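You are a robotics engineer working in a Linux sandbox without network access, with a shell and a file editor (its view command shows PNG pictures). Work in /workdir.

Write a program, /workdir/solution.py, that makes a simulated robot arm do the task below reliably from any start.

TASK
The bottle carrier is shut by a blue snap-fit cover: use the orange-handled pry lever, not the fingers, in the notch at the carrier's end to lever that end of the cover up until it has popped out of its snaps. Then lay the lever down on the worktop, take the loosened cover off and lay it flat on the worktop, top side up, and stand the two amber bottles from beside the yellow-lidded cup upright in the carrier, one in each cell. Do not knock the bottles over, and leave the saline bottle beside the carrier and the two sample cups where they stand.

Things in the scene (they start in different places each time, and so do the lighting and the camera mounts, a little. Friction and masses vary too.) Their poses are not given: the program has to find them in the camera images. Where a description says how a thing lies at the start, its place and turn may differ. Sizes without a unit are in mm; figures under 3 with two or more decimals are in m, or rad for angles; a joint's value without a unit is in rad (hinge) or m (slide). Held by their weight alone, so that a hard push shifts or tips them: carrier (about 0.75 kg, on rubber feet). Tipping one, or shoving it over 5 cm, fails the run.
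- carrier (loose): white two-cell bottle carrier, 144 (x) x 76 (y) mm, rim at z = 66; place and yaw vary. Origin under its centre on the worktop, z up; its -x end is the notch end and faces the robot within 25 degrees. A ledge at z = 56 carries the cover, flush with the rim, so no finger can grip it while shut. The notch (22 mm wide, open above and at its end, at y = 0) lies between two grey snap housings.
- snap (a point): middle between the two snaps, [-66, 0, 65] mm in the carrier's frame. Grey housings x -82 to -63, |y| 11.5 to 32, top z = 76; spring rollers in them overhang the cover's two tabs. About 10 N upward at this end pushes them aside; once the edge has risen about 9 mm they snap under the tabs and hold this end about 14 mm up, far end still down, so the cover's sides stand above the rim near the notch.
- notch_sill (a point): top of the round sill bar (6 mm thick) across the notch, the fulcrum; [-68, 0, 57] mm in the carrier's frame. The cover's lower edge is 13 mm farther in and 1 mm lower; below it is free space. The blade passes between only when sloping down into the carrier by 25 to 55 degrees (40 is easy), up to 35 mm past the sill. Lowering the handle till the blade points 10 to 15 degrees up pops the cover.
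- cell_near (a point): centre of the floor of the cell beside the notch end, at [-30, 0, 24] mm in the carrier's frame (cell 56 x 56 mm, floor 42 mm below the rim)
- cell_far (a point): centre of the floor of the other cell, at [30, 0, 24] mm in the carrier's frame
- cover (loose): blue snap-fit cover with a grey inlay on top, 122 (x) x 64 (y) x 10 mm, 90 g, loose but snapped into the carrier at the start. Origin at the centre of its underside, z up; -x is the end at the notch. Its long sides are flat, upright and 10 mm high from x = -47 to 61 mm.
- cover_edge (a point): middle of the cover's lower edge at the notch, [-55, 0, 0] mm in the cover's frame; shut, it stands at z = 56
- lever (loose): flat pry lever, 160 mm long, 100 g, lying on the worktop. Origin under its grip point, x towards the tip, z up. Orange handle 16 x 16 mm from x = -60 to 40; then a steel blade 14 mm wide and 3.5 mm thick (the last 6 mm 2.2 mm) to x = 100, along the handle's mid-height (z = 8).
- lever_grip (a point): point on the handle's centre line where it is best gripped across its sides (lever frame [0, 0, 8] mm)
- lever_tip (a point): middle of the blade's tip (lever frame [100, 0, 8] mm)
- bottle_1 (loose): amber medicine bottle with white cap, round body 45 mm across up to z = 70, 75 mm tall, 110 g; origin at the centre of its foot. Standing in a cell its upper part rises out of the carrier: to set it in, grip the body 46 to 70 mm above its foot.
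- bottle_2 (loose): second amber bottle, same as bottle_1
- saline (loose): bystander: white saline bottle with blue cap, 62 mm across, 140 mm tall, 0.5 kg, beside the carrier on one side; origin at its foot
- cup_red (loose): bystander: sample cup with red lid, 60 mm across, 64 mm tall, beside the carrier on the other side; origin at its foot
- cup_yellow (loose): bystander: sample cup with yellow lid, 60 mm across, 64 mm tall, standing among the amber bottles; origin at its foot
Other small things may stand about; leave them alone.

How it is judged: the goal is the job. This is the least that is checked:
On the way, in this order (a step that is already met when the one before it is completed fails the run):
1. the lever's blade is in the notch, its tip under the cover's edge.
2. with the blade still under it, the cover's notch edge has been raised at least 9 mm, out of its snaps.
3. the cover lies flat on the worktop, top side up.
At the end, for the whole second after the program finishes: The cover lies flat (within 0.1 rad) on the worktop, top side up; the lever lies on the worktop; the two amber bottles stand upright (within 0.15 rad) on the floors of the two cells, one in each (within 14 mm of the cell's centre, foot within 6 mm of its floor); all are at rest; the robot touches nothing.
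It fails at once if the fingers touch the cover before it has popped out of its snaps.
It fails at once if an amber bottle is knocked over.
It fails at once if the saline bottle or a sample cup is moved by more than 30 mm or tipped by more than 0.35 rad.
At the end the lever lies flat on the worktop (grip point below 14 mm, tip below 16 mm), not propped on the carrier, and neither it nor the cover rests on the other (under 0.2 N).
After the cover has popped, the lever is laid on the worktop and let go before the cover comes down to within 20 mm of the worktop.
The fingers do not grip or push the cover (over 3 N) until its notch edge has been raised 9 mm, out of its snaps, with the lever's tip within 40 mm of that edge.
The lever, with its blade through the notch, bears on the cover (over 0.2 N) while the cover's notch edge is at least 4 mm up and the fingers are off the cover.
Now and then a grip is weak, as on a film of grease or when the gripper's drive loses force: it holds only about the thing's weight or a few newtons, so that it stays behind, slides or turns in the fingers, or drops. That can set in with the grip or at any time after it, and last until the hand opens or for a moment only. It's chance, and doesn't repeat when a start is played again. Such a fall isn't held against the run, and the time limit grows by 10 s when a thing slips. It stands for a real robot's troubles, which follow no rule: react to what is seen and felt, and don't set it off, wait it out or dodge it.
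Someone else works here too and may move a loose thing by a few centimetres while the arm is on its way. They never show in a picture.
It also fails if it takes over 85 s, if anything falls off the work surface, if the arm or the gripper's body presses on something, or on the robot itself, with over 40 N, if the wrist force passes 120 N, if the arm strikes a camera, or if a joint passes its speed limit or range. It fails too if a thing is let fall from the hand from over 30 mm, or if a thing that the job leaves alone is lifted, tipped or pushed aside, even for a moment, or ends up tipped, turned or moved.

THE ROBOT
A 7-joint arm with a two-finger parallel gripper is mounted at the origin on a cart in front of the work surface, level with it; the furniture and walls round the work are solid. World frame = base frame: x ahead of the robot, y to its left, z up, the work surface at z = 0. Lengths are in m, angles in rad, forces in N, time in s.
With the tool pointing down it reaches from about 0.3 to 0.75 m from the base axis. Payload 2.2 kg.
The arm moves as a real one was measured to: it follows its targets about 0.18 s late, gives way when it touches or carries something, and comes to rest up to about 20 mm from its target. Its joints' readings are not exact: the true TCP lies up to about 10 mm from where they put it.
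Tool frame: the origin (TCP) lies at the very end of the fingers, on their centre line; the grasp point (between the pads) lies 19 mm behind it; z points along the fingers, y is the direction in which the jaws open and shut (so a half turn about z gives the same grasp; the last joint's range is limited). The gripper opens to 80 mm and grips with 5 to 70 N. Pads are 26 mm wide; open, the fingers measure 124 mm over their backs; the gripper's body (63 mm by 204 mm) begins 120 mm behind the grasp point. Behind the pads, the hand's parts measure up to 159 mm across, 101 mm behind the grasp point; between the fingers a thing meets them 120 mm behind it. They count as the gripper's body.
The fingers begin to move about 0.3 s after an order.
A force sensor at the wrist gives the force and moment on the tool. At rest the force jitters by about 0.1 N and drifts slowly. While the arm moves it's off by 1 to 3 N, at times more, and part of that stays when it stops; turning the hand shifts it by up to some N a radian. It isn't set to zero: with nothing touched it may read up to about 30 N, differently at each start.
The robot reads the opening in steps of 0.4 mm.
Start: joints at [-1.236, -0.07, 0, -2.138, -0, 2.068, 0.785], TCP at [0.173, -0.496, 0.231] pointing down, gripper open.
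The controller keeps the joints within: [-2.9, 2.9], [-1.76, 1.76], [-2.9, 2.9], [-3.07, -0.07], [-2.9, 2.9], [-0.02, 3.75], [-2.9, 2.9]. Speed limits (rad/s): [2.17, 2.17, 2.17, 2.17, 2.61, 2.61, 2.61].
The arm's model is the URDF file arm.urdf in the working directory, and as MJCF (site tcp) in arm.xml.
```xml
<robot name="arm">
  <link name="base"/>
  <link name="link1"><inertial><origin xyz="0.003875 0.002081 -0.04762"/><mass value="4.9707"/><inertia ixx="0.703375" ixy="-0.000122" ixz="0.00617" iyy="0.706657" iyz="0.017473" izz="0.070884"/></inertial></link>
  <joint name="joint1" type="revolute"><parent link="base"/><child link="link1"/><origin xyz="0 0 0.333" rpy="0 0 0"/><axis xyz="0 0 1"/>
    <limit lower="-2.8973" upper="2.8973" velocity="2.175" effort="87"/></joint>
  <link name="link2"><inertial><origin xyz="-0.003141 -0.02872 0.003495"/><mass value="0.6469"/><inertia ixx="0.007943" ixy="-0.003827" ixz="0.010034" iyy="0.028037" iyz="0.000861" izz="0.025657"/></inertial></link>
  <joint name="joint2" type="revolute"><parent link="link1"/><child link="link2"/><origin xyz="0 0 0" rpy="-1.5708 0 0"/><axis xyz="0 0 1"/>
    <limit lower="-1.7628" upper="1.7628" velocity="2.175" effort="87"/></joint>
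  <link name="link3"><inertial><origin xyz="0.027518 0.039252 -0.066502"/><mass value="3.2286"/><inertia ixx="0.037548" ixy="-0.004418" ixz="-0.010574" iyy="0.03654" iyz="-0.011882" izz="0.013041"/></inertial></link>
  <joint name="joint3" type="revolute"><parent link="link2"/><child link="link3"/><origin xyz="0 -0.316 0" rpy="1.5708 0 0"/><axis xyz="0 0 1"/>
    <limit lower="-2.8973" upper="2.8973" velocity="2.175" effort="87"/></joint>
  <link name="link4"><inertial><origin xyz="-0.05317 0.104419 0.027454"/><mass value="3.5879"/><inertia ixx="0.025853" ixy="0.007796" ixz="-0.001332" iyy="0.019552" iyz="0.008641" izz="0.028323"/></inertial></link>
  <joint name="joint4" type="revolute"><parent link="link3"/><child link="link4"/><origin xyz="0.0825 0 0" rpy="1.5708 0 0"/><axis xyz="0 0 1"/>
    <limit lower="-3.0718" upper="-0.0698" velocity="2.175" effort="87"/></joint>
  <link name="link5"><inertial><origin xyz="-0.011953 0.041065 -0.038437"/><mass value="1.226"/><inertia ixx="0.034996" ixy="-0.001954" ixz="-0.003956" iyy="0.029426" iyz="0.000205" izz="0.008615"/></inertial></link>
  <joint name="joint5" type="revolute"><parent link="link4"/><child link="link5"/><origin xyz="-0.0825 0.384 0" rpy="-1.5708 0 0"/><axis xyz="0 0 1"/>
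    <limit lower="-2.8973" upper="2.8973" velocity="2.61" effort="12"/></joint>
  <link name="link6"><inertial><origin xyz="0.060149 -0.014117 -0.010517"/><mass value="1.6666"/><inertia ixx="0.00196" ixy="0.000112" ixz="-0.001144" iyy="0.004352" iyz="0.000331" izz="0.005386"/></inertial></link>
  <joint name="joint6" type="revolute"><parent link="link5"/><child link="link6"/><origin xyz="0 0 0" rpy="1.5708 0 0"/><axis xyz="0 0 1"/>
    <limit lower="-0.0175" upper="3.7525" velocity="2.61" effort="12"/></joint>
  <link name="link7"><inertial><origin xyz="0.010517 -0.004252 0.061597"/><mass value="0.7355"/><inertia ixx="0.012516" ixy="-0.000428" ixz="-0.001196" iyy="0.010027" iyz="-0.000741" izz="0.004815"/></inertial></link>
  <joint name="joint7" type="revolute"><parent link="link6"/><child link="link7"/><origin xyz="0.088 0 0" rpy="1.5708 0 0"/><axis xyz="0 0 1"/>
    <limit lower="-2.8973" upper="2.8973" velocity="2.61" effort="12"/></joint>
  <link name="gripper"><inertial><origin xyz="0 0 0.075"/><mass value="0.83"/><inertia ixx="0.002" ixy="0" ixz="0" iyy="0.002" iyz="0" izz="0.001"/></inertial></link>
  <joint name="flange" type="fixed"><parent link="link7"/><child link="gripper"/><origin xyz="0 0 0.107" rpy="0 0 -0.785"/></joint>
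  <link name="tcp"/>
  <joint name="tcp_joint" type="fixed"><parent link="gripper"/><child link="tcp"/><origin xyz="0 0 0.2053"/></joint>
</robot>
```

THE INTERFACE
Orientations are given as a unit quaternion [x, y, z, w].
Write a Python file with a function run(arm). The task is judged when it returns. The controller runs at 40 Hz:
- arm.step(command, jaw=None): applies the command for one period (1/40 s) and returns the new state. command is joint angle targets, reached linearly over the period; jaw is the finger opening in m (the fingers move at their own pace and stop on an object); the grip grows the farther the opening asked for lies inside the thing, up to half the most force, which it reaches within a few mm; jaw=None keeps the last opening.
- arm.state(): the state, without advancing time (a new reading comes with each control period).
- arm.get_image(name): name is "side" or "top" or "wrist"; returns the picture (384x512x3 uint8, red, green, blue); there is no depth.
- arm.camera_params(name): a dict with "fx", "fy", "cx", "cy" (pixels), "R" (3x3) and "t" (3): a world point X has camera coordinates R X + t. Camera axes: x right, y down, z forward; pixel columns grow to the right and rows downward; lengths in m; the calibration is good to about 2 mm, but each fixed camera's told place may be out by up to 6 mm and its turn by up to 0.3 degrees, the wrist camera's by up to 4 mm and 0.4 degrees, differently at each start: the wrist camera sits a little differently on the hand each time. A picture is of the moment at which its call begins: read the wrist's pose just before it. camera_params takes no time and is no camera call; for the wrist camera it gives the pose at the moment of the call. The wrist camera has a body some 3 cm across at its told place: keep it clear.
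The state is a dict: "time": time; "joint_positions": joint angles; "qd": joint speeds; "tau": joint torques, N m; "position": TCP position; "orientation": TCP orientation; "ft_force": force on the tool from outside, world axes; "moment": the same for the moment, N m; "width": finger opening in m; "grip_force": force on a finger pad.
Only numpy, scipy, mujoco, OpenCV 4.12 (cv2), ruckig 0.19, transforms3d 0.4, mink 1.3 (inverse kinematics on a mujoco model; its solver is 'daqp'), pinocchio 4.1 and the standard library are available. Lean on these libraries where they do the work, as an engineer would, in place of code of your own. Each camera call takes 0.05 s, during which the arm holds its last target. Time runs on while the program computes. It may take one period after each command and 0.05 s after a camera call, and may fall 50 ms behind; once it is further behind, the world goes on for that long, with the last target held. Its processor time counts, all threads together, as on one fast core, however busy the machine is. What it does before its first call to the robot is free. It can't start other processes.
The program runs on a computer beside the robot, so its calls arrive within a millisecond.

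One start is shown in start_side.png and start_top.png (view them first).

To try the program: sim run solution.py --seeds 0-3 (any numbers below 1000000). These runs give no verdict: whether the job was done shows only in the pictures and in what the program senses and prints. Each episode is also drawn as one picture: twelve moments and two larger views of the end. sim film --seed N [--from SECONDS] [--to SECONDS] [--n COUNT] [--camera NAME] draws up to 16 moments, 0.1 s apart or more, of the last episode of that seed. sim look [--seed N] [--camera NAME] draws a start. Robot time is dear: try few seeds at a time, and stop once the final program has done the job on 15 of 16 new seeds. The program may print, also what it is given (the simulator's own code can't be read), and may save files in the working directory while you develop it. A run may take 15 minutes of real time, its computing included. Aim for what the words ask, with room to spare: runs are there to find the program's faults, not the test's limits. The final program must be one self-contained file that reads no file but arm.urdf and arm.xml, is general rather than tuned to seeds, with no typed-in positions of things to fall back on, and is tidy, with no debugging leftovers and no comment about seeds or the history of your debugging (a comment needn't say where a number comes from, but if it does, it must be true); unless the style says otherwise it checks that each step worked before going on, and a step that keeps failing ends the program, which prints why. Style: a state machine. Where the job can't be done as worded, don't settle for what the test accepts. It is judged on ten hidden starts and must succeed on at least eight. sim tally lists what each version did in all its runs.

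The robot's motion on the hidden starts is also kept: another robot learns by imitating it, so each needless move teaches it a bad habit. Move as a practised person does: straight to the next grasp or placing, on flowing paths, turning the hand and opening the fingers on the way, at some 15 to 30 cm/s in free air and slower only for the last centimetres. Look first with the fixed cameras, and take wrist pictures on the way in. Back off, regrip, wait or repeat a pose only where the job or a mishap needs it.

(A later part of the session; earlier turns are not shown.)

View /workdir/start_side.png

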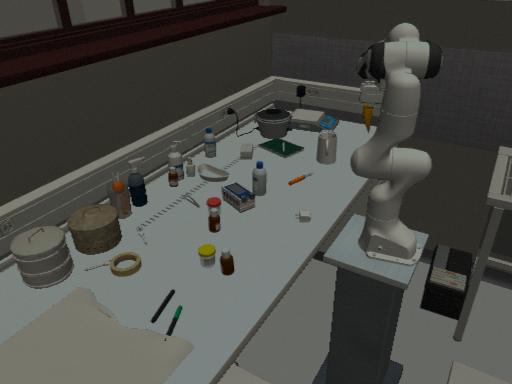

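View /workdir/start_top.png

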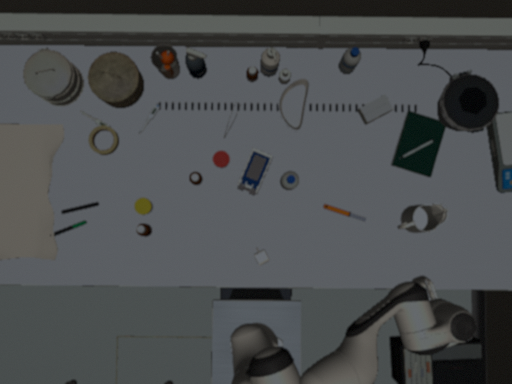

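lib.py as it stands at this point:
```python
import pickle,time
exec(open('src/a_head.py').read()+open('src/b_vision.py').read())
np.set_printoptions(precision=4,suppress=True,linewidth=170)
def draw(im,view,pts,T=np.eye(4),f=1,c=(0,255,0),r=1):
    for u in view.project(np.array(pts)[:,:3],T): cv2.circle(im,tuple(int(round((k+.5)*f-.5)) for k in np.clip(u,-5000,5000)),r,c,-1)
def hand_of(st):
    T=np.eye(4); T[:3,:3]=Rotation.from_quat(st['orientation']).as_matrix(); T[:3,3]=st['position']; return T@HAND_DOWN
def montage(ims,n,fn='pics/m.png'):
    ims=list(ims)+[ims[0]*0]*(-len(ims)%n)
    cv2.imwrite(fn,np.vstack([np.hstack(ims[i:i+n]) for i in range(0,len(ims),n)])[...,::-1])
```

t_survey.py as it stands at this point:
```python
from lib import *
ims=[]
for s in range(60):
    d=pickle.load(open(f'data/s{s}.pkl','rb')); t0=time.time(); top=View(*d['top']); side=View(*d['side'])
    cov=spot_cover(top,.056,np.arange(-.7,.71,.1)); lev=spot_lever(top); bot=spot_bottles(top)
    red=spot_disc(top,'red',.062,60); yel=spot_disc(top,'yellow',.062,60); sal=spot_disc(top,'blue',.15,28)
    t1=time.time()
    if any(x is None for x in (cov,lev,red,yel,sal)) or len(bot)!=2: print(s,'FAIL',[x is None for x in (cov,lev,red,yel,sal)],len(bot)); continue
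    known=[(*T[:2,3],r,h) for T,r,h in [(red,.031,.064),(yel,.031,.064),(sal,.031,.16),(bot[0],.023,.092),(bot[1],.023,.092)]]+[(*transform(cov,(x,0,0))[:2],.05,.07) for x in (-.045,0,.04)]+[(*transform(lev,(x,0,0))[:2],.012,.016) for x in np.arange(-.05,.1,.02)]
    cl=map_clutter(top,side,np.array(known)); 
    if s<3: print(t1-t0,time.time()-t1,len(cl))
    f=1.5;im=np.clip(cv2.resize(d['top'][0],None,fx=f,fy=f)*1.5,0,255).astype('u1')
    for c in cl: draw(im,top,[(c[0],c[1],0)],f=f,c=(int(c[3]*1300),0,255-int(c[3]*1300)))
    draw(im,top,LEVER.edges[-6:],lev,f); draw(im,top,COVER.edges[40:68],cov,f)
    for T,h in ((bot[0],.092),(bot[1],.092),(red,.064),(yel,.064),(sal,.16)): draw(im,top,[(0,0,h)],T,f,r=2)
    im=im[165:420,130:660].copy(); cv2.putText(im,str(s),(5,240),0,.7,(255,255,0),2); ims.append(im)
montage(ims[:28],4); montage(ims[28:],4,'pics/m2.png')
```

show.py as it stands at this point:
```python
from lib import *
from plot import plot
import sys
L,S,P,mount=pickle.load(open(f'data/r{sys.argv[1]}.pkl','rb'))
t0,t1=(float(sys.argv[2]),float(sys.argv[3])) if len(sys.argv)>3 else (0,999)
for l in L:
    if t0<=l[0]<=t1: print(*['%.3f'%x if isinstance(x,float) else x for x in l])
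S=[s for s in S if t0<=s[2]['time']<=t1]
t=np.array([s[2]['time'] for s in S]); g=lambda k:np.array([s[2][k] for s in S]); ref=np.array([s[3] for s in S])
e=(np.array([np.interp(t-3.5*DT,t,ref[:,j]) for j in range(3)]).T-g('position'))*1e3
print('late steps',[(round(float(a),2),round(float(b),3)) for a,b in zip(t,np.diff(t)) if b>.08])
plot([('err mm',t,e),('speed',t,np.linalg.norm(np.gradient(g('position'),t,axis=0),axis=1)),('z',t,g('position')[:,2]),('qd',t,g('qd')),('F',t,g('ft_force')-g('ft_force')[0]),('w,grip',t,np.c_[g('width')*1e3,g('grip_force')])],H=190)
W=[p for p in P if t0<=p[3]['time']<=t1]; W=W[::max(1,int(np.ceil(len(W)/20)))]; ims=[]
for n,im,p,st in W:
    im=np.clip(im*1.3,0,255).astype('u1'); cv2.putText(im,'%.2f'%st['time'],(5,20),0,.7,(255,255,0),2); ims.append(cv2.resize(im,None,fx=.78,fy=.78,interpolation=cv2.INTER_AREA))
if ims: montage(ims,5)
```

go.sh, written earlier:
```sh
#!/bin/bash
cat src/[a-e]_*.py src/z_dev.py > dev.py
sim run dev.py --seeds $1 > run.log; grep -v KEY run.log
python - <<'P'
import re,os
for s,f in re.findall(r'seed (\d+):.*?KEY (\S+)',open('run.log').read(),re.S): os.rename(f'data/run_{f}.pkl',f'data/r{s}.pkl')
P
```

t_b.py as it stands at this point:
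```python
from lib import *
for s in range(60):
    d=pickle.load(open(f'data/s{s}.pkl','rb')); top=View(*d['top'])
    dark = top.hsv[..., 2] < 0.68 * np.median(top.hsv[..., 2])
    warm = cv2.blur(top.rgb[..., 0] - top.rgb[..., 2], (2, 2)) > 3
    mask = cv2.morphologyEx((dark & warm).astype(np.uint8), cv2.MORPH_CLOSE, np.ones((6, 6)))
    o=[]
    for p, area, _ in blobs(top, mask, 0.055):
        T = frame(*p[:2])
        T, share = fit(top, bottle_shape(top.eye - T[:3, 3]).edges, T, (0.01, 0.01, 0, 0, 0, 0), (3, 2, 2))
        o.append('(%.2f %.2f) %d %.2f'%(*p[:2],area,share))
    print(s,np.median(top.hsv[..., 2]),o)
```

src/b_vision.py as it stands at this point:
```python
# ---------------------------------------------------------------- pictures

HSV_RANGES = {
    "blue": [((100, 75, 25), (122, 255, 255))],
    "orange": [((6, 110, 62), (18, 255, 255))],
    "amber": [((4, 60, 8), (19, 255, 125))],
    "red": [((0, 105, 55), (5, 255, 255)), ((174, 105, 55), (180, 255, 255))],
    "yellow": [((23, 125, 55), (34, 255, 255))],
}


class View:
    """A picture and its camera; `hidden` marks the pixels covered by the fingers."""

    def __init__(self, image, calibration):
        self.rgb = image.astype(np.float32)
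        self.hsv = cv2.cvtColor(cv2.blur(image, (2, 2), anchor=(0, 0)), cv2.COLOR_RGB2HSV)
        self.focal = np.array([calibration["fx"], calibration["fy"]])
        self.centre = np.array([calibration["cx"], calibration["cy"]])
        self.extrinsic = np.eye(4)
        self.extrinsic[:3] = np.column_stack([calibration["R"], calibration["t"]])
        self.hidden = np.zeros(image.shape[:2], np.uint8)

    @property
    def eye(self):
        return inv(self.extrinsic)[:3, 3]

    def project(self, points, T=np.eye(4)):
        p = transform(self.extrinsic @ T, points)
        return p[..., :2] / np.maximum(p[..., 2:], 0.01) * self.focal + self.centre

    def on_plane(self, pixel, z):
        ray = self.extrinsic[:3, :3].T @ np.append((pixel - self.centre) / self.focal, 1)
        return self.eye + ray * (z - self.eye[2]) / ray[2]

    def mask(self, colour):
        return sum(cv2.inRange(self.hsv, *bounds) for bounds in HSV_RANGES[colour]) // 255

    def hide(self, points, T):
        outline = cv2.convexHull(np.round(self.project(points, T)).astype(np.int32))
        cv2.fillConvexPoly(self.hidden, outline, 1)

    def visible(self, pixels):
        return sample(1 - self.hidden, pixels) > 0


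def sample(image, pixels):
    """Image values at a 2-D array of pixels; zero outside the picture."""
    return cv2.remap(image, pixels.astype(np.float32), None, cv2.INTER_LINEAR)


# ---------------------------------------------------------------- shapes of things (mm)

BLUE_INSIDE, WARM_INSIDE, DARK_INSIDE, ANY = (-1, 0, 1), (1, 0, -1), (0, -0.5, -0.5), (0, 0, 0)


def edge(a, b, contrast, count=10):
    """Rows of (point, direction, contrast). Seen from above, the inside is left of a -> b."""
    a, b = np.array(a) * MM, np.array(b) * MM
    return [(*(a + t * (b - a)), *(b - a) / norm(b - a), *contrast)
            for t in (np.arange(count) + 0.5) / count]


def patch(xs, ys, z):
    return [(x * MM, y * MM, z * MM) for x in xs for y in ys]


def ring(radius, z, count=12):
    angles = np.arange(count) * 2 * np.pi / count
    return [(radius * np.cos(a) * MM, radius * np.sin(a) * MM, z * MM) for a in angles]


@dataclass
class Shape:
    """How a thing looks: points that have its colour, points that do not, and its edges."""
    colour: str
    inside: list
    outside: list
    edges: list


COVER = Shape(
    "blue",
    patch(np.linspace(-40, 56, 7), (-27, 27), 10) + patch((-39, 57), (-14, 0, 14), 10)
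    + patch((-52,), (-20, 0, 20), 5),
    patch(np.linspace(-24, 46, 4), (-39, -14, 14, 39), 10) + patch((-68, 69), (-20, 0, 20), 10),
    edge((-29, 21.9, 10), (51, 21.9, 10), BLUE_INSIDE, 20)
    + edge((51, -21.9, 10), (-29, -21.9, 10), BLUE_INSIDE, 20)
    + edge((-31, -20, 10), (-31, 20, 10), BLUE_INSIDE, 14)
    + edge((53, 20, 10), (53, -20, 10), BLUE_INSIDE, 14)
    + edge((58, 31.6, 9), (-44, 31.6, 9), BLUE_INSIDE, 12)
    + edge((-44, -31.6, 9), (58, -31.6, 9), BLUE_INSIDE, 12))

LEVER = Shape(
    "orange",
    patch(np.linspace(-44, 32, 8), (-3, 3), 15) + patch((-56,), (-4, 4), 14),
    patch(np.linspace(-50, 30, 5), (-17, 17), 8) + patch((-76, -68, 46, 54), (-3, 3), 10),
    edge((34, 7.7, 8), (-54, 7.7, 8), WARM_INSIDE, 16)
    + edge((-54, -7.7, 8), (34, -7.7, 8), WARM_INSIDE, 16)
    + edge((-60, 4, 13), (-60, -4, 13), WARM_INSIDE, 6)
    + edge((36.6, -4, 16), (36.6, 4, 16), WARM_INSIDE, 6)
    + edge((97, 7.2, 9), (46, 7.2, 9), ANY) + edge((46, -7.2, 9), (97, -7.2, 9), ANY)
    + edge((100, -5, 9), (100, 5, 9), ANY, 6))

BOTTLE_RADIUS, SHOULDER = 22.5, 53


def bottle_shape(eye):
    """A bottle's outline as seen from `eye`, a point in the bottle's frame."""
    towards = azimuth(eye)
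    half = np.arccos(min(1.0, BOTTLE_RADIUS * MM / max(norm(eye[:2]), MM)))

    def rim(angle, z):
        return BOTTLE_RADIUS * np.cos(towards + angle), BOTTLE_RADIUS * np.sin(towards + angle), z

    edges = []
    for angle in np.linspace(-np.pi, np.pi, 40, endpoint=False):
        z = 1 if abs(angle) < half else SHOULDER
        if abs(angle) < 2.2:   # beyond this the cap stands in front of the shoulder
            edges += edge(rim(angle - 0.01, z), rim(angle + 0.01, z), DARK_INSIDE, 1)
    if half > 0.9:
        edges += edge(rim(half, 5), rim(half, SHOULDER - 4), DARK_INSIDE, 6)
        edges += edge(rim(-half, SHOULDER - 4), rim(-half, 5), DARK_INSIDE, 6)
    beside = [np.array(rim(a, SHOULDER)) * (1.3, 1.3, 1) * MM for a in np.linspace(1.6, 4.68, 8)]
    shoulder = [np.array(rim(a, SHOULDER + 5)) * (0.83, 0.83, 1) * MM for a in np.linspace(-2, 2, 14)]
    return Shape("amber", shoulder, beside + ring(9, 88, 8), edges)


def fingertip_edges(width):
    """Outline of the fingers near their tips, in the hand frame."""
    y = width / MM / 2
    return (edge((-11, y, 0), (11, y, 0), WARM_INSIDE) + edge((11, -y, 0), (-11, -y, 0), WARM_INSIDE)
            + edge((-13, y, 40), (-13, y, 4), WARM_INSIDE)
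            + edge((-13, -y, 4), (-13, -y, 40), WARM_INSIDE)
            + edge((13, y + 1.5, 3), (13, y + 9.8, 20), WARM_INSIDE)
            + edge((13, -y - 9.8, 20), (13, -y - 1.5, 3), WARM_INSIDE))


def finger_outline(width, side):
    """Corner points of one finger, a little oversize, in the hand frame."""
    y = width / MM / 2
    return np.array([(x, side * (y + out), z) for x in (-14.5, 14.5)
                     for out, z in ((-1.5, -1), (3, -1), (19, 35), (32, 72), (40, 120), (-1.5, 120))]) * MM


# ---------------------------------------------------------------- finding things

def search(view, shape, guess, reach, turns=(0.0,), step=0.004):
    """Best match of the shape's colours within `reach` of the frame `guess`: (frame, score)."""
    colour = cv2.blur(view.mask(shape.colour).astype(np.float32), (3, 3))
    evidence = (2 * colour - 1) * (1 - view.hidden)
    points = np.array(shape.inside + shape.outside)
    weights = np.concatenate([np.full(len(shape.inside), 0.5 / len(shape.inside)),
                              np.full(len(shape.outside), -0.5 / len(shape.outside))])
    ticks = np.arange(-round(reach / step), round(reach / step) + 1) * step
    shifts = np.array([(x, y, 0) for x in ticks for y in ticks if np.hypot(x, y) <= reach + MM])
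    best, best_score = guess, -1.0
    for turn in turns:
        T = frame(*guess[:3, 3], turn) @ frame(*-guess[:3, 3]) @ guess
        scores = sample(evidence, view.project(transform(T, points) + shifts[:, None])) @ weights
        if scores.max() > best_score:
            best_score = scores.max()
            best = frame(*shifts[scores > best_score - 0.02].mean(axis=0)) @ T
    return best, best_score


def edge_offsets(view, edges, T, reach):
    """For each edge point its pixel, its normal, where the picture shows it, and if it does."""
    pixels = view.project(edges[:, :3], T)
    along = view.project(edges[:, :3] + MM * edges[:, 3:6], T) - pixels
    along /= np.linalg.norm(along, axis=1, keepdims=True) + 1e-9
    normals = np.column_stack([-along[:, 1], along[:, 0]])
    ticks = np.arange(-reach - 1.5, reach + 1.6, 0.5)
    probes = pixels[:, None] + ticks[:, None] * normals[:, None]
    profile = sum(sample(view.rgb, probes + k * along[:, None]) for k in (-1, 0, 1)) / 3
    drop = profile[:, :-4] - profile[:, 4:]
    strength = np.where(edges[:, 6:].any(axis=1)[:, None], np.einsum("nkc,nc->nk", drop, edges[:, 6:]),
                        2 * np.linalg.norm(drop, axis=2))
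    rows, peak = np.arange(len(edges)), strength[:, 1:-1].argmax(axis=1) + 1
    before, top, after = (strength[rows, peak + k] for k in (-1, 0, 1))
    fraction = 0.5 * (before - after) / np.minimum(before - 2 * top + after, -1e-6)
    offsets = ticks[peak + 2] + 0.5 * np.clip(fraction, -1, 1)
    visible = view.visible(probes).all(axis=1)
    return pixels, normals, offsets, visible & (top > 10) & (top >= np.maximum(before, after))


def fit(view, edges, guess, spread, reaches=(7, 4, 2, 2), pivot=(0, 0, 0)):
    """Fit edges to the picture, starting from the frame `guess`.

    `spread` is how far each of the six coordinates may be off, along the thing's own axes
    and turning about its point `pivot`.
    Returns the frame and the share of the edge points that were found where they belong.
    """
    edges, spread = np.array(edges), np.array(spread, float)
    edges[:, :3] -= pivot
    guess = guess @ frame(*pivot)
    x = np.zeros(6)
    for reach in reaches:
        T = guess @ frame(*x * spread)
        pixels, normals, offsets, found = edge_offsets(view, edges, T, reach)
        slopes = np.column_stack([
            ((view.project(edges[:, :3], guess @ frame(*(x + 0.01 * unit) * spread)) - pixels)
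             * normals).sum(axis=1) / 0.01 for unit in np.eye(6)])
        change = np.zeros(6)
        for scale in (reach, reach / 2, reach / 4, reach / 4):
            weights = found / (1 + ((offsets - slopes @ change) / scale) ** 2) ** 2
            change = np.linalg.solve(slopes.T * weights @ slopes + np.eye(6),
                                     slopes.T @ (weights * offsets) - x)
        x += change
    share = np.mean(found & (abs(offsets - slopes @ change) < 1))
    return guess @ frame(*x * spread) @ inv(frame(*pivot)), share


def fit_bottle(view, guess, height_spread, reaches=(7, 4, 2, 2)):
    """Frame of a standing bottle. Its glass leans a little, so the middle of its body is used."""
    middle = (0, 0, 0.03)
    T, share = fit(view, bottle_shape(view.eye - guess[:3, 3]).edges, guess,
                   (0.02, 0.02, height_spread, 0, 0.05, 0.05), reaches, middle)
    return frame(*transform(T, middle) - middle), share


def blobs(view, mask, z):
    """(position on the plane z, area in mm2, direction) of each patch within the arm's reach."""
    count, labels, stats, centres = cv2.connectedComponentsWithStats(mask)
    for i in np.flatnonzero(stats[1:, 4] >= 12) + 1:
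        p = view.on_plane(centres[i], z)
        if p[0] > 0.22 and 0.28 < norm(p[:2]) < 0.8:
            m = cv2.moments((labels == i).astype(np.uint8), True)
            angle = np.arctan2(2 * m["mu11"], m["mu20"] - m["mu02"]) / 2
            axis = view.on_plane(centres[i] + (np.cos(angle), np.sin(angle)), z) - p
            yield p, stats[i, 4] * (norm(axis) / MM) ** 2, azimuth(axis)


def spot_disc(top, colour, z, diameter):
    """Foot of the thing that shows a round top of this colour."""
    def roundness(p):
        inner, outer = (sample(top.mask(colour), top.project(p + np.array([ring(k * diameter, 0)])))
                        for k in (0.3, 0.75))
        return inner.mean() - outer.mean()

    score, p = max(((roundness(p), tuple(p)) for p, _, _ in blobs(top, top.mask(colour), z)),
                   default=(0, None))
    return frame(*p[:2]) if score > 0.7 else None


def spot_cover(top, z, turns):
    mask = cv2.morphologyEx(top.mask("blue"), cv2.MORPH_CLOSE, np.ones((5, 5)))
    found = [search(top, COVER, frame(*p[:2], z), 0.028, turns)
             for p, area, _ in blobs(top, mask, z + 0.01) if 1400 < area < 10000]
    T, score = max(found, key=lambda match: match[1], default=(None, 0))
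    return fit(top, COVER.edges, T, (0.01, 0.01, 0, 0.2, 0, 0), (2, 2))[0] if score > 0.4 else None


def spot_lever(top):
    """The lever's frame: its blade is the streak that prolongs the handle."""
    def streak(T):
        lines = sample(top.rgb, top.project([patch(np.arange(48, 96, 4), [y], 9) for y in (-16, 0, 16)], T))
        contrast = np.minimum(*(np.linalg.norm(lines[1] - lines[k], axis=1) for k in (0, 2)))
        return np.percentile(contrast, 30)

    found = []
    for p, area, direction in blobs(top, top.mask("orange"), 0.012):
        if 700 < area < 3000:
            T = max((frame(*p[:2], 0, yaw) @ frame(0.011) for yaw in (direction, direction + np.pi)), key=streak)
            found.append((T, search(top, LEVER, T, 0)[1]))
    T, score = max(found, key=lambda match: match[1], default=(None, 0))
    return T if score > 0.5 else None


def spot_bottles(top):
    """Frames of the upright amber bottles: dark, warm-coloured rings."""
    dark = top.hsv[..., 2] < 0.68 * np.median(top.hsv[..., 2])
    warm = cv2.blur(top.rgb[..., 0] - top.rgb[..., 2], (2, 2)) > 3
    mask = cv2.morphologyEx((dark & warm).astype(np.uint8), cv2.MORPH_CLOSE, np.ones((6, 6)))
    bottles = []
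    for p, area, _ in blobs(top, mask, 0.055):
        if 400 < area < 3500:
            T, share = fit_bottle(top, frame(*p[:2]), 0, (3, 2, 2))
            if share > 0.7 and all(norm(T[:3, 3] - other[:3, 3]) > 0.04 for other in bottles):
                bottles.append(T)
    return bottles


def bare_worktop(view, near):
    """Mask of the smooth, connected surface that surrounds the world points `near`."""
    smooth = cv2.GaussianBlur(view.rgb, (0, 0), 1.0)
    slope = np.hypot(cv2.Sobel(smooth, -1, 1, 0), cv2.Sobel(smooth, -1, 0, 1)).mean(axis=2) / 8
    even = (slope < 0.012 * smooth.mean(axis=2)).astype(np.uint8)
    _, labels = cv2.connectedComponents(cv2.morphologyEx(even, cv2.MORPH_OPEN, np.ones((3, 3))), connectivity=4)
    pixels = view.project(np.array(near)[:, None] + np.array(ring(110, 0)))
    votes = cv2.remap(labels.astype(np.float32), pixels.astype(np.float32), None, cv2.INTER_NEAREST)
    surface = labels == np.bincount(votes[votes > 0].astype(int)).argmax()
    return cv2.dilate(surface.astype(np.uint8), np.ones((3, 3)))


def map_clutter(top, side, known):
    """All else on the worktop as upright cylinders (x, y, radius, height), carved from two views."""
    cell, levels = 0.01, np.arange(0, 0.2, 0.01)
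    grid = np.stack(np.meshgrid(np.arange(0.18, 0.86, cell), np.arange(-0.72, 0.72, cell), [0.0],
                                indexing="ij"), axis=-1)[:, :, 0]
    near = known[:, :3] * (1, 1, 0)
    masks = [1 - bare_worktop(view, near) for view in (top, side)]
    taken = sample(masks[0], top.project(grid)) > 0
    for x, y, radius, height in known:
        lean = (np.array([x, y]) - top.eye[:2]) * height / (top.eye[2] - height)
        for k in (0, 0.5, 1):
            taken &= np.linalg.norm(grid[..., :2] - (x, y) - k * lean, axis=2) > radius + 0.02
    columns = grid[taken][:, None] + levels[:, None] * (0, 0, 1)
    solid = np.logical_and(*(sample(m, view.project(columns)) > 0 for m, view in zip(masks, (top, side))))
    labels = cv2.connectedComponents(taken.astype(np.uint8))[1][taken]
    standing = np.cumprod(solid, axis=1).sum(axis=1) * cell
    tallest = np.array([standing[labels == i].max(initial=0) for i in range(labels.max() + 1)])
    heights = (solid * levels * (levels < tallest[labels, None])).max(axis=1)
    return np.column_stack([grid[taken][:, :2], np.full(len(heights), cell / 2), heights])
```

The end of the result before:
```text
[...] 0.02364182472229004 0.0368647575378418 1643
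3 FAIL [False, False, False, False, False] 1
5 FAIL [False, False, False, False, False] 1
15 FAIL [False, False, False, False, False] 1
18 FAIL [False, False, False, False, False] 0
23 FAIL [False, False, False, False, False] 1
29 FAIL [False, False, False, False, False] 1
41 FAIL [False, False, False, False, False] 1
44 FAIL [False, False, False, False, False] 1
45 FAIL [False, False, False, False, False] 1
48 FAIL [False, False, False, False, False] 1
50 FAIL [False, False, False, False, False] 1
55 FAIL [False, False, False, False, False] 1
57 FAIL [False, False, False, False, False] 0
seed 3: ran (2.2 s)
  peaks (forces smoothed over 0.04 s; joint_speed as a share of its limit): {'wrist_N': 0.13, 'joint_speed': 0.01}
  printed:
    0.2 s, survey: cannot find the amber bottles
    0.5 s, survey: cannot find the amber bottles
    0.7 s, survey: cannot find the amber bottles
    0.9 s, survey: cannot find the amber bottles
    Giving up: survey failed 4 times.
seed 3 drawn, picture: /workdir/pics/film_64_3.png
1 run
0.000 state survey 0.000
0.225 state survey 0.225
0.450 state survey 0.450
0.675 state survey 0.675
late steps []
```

```bash
cd /workdir; cat > t_b.py <<'E'
from lib import *
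ims=[]
for s in [1,3,5,15,18,23,29,41,44,45,48,50,57,34]:
    d=pickle.load(open(f'data/s{s}.pkl','rb')); top=View(*d['top'])
    dark = top.hsv[..., 2] < 0.68 * np.median(top.hsv[..., 2])
    warm = cv2.blur(top.rgb[..., 0] - top.rgb[..., 2], (2, 2)) > 3
    mask = cv2.morphologyEx((dark & warm).astype(np.uint8), cv2.MORPH_CLOSE, np.ones((6, 6)))
    for p, area, _ in blobs(top, mask, 0.055):
      if 400<area<3500 and 0<p[1]<.6:
        T, share = fit(top, bottle_shape(top.eye - p).edges, frame(*p[:2]), (0.01, 0.01, 0, 0, .1, .1), (3, 2, 2))
        im=np.clip(cv2.resize(d['top'][0],None,fx=8,fy=8,interpolation=cv2.INTER_CUBIC)*1.6,0,255).astype('u1'); draw(im,top,bottle_shape(top.eye - p).edges,T,8); draw(im,top,ring(13,88),T,8,(255,0,0))
        im=cv2.getRectSubPix(im,(240,240),tuple(top.project(p)*8)); cv2.putText(im,'%d %.2f %.2f %.2f'%(s,share,*coords(T)[4:]),(5,20),0,.6,(0,0,255),2); ims.append(im)
montage(ims,7)
E
python t_b.py
```

View /workdir/pics/m.png

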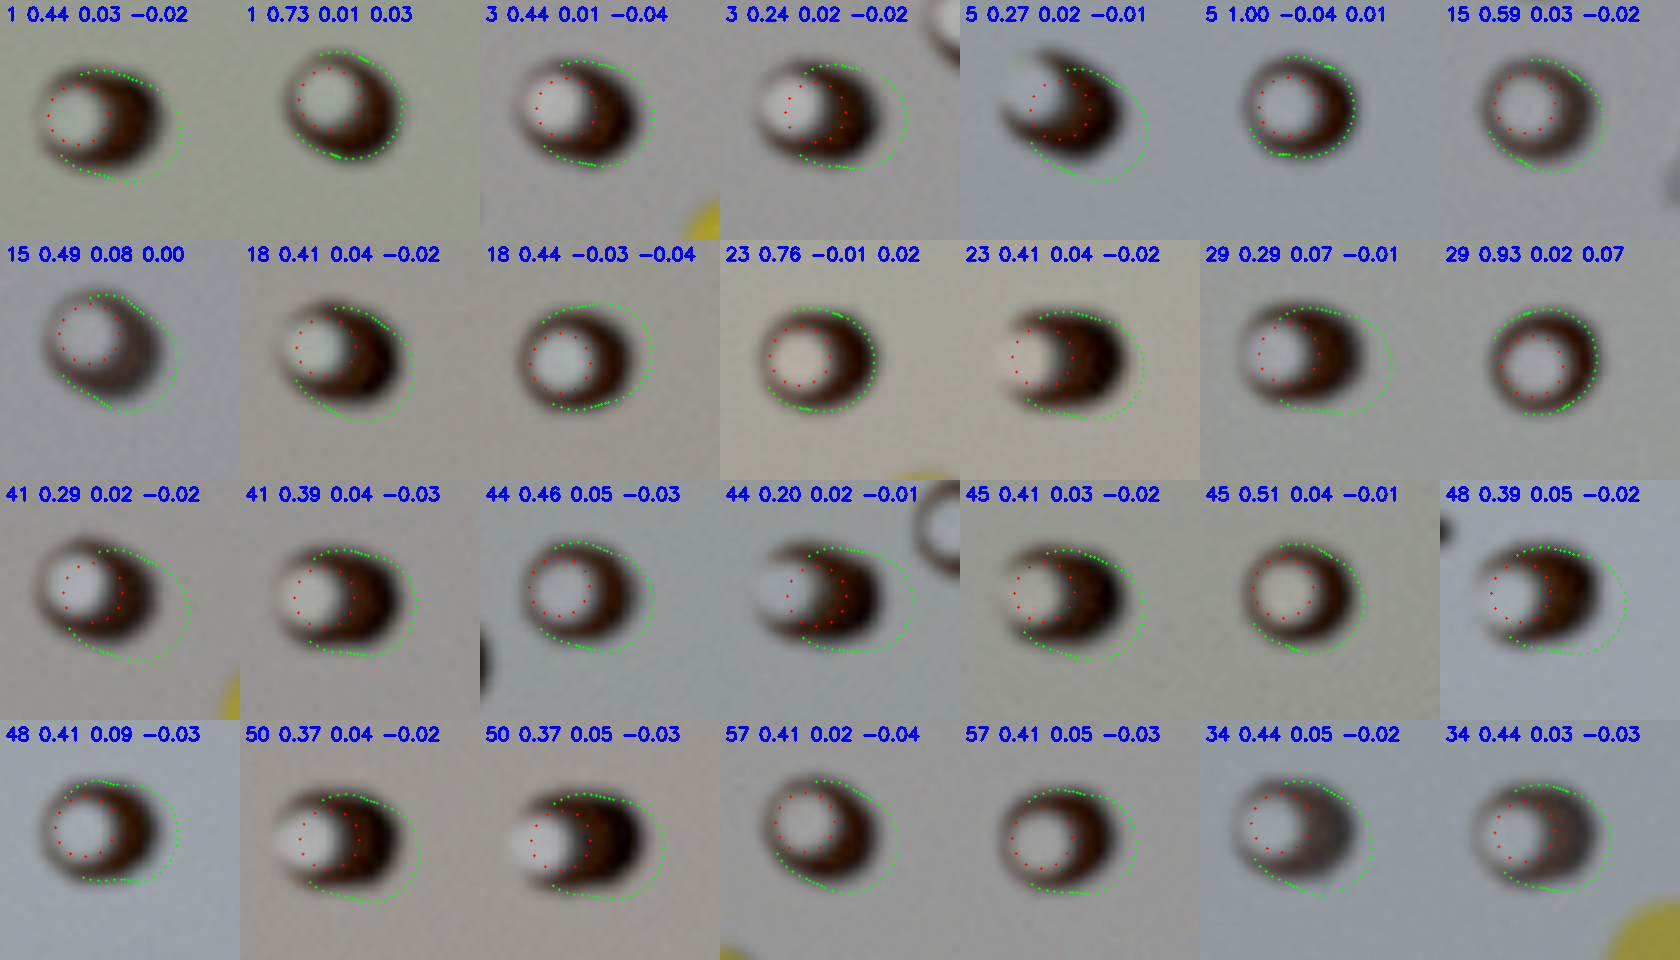

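```bash
cd /workdir; sed -i 's/blobs(top, mask, 0.055)/blobs(top, mask, 0.015)/; s/fit_bottle(top, frame(\*p\[:2\]), 0, (3, 2, 2))/fit_bottle(top, frame(*p[:2]), 0, (4, 3, 2, 2))/' src/b_vision.py; python t_survey.py && ./go.sh 3; python show.py 3
```

```text
0.027556657791137695 0.0411686897277832 1739
0.030220508575439453 0.033844709396362305 1638
0.023873329162597656 0.035730600357055664 1643
seed 3: ran (15.97 s, 0.2 s of it while the program computed)
  peaks (forces smoothed over 0.04 s; joint_speed as a share of its limit): {'wrist_N': 5.97, 'joint_speed': 0.85}; upsets: ['lever was moved 25 mm at 1.2 s']
  printed:
    13.9 s, take_cover: the fingers missed the cover
    Done after 14.6 s.
seed 3 drawn, picture: /workdir/pics/film_65_3.png
1 run
0.000 state survey 0.000
0.225 state take_lever 0.225
0.617 lever 0.689 0.243 [ 0.4962 -0.3041  0.0008  1.5019 -0.      0.    ]
0.892 lever 0.750 0.286 [ 0.5002 -0.3044  0.0003  1.4571 -0.      0.    ]
1.192 lever 0.998 0.900 [ 0.5063 -0.3022 -0.0061  1.4249 -0.      0.    ]
1.467 lever 1.000 0.929 [ 0.4964 -0.279  -0.0091  1.4202 -0.      0.    ]
1.742 lever 1.000 0.800 [ 0.4978 -0.2788 -0.009   1.4182 -0.      0.    ]
2.017 lever 1.000 1.000 [ 0.4993 -0.2792 -0.0065  1.4163 -0.      0.    ]
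2.317 lever 0.948 1.000 [ 0.5008 -0.2788 -0.0033  1.4172 -0.      0.    ]
3.042 grip 0.014 21.511 [-0.0005  0.0003 -0.0032 -0.0037  0.0006  0.0012]
3.042 state insert_blade 3.042
3.417 held 0.629 [ 0.0007  0.     -0.003   0.0003  0.0005  0.0012]
3.417 cover 0.000 0.000 [ 0.5558  0.0291  0.056  -0.1738 -0.      0.    ]
3.717 held 0.629 [ 0.0007  0.     -0.0027  0.0007  0.0022  0.0012]
3.717 cover 0.000 0.000 [ 0.5558  0.0291  0.056  -0.1738 -0.      0.    ]
3.992 held 0.629 [ 0.0007  0.     -0.0025  0.0006  0.0025  0.0012]
3.992 cover 0.000 0.000 [ 0.5558  0.0291  0.056  -0.1738 -0.      0.    ]
4.267 held 0.629 [ 0.0007  0.     -0.0025 -0.0001  0.004   0.0012]
4.267 cover 0.046 0.000 [ 0.5323  0.0072  0.056   0.3062 -0.      0.    ]
4.542 held 0.629 [ 0.0006  0.     -0.0022 -0.      0.0086  0.0012]
4.542 cover 0.090 0.000 [ 0.5574  0.0203  0.056   0.0662 -0.      0.    ]
4.817 held 0.614 [-0.     -0.0001 -0.0031  0.0009  0.0133  0.0012]
4.817 cover 0.261 0.033 [ 0.5576  0.0213  0.0553  0.0519 -0.      0.    ]
5.092 held 0.600 [ 0.0006 -0.     -0.0026  0.0006  0.013   0.0012]
5.092 cover 0.354 0.217 [ 0.5589  0.0218  0.0556  0.0498 -0.      0.    ]
5.392 held 0.586 [ 0.0003 -0.0001 -0.003  -0.0001  0.0169  0.0012]
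5.392 cover 0.354 0.217 [ 0.5587  0.0228  0.0553  0.0536 -0.      0.    ]
5.667 held 0.629 [ 0.0002 -0.0001 -0.0033 -0.0001  0.0171  0.0012]
5.667 cover 0.354 0.217 [ 0.5586  0.0232  0.0552  0.0542 -0.      0.    ]
5.942 held 0.543 [ 0.0001 -0.0002 -0.0036 -0.0034  0.0147  0.0012]
5.942 cover 0.354 0.283 [ 0.5587  0.0236  0.0555  0.053  -0.      0.    ]
6.317 state pry 6.317
6.692 held 0.443 [-0.0006 -0.0002 -0.0039 -0.0065  0.0169  0.0011]
6.692 rise 0.337 [ 0.5583  0.0242  0.0554  0.0705 -0.0101  0.    ] -1.174
6.967 held 0.443 [ 0.0001 -0.0002 -0.0037 -0.0012  0.0187  0.0012]
6.967 rise 0.337 [ 0.5587  0.0251  0.0553  0.0683 -0.0116  0.    ] -1.342
7.267 held 0.429 [ 0.0002 -0.0001 -0.0034  0.0001  0.0223  0.0012]
7.267 rise 0.391 [ 0.5588  0.0261  0.0551  0.0655 -0.0147  0.0001] -1.700
7.542 held 0.357 [ 0.0006 -0.0001 -0.0026 -0.0004  0.0296  0.0012]
7.542 rise 0.370 [ 0.559   0.0278  0.0553  0.0645 -0.0124  0.0001] -1.443
7.817 held 0.400 [ 0.0006  0.0001 -0.0027 -0.0004  0.0301  0.0012]
7.817 rise 0.348 [ 0.5599  0.0297  0.056   0.0697 -0.0012  0.    ] -0.137
8.092 held 0.429 [ 0.0008  0.0003 -0.0022  0.0174  0.0355  0.0017]
8.092 rise 0.348 [0.5599 0.032  0.0568 0.073  0.0127 0.    ] 1.478
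8.367 held 0.457 [ 0.0008  0.0002 -0.0023  0.0261  0.036   0.0021]
8.367 rise 0.348 [0.5598 0.0337 0.058  0.074  0.0319 0.    ] 3.705
8.642 held 0.500 [ 0.0005  0.     -0.0032  0.0255  0.0329  0.002 ]
8.642 rise 0.348 [0.5598 0.0353 0.0592 0.0774 0.0516 0.0001] 5.988
9.142 rise 0.348 [ 0.5597  0.0375  0.0616  0.0747  0.0913 -0.    ] 10.571
9.142 state lay_lever 9.142
9.517 held 0.514 [ 0.0005 -0.0002 -0.003   0.0141  0.035   0.0017]
9.792 held 0.614 [ 0.0004 -0.     -0.0031  0.0082  0.0363  0.0014]
10.067 held 0.629 [ 0.0004 -0.     -0.0031  0.008   0.0371  0.0014]
10.342 held 0.629 [ 0.0004 -0.     -0.0031  0.0078  0.0382  0.0014]
10.617 held 0.629 [ 0.0004 -0.     -0.0031  0.008   0.0383  0.0014]
10.892 held 0.629 [ 0.0004 -0.     -0.0031  0.0079  0.0381  0.0014]
11.167 held 0.629 [ 0.0005 -0.     -0.003   0.008   0.0382  0.0014]
11.442 landed True -0.004 [-0.2063  0.8558  4.0816]
11.842 state take_cover 11.842
12.217 loose 0.090 0.000 [ 0.5647 -0.0005  0.0616  0.3147  0.0913 -0.    ]
12.492 loose 0.332 0.185 [ 0.5581  0.0285  0.0614  0.0695  0.0906 -0.0114]
12.767 loose 0.732 0.750 [ 0.559   0.0298  0.0609  0.0656  0.0915 -0.0008]
13.042 loose 1.000 1.000 [ 0.5599  0.0289  0.0614  0.0661  0.0915 -0.0008]
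13.317 loose 0.977 1.000 [ 0.5605  0.029   0.0616  0.0654  0.0915 -0.0009]
13.892 grip 0.059 29.251 [ 0.0228 -0.0002 -0.0072  0.0007  0.0902 -0.0028]
13.892 state abort 13.892
late steps [(0.17, 0.167), (9.09, 0.125)]
```

View /workdir/pics/m.png

View /workdir/pics/p.png

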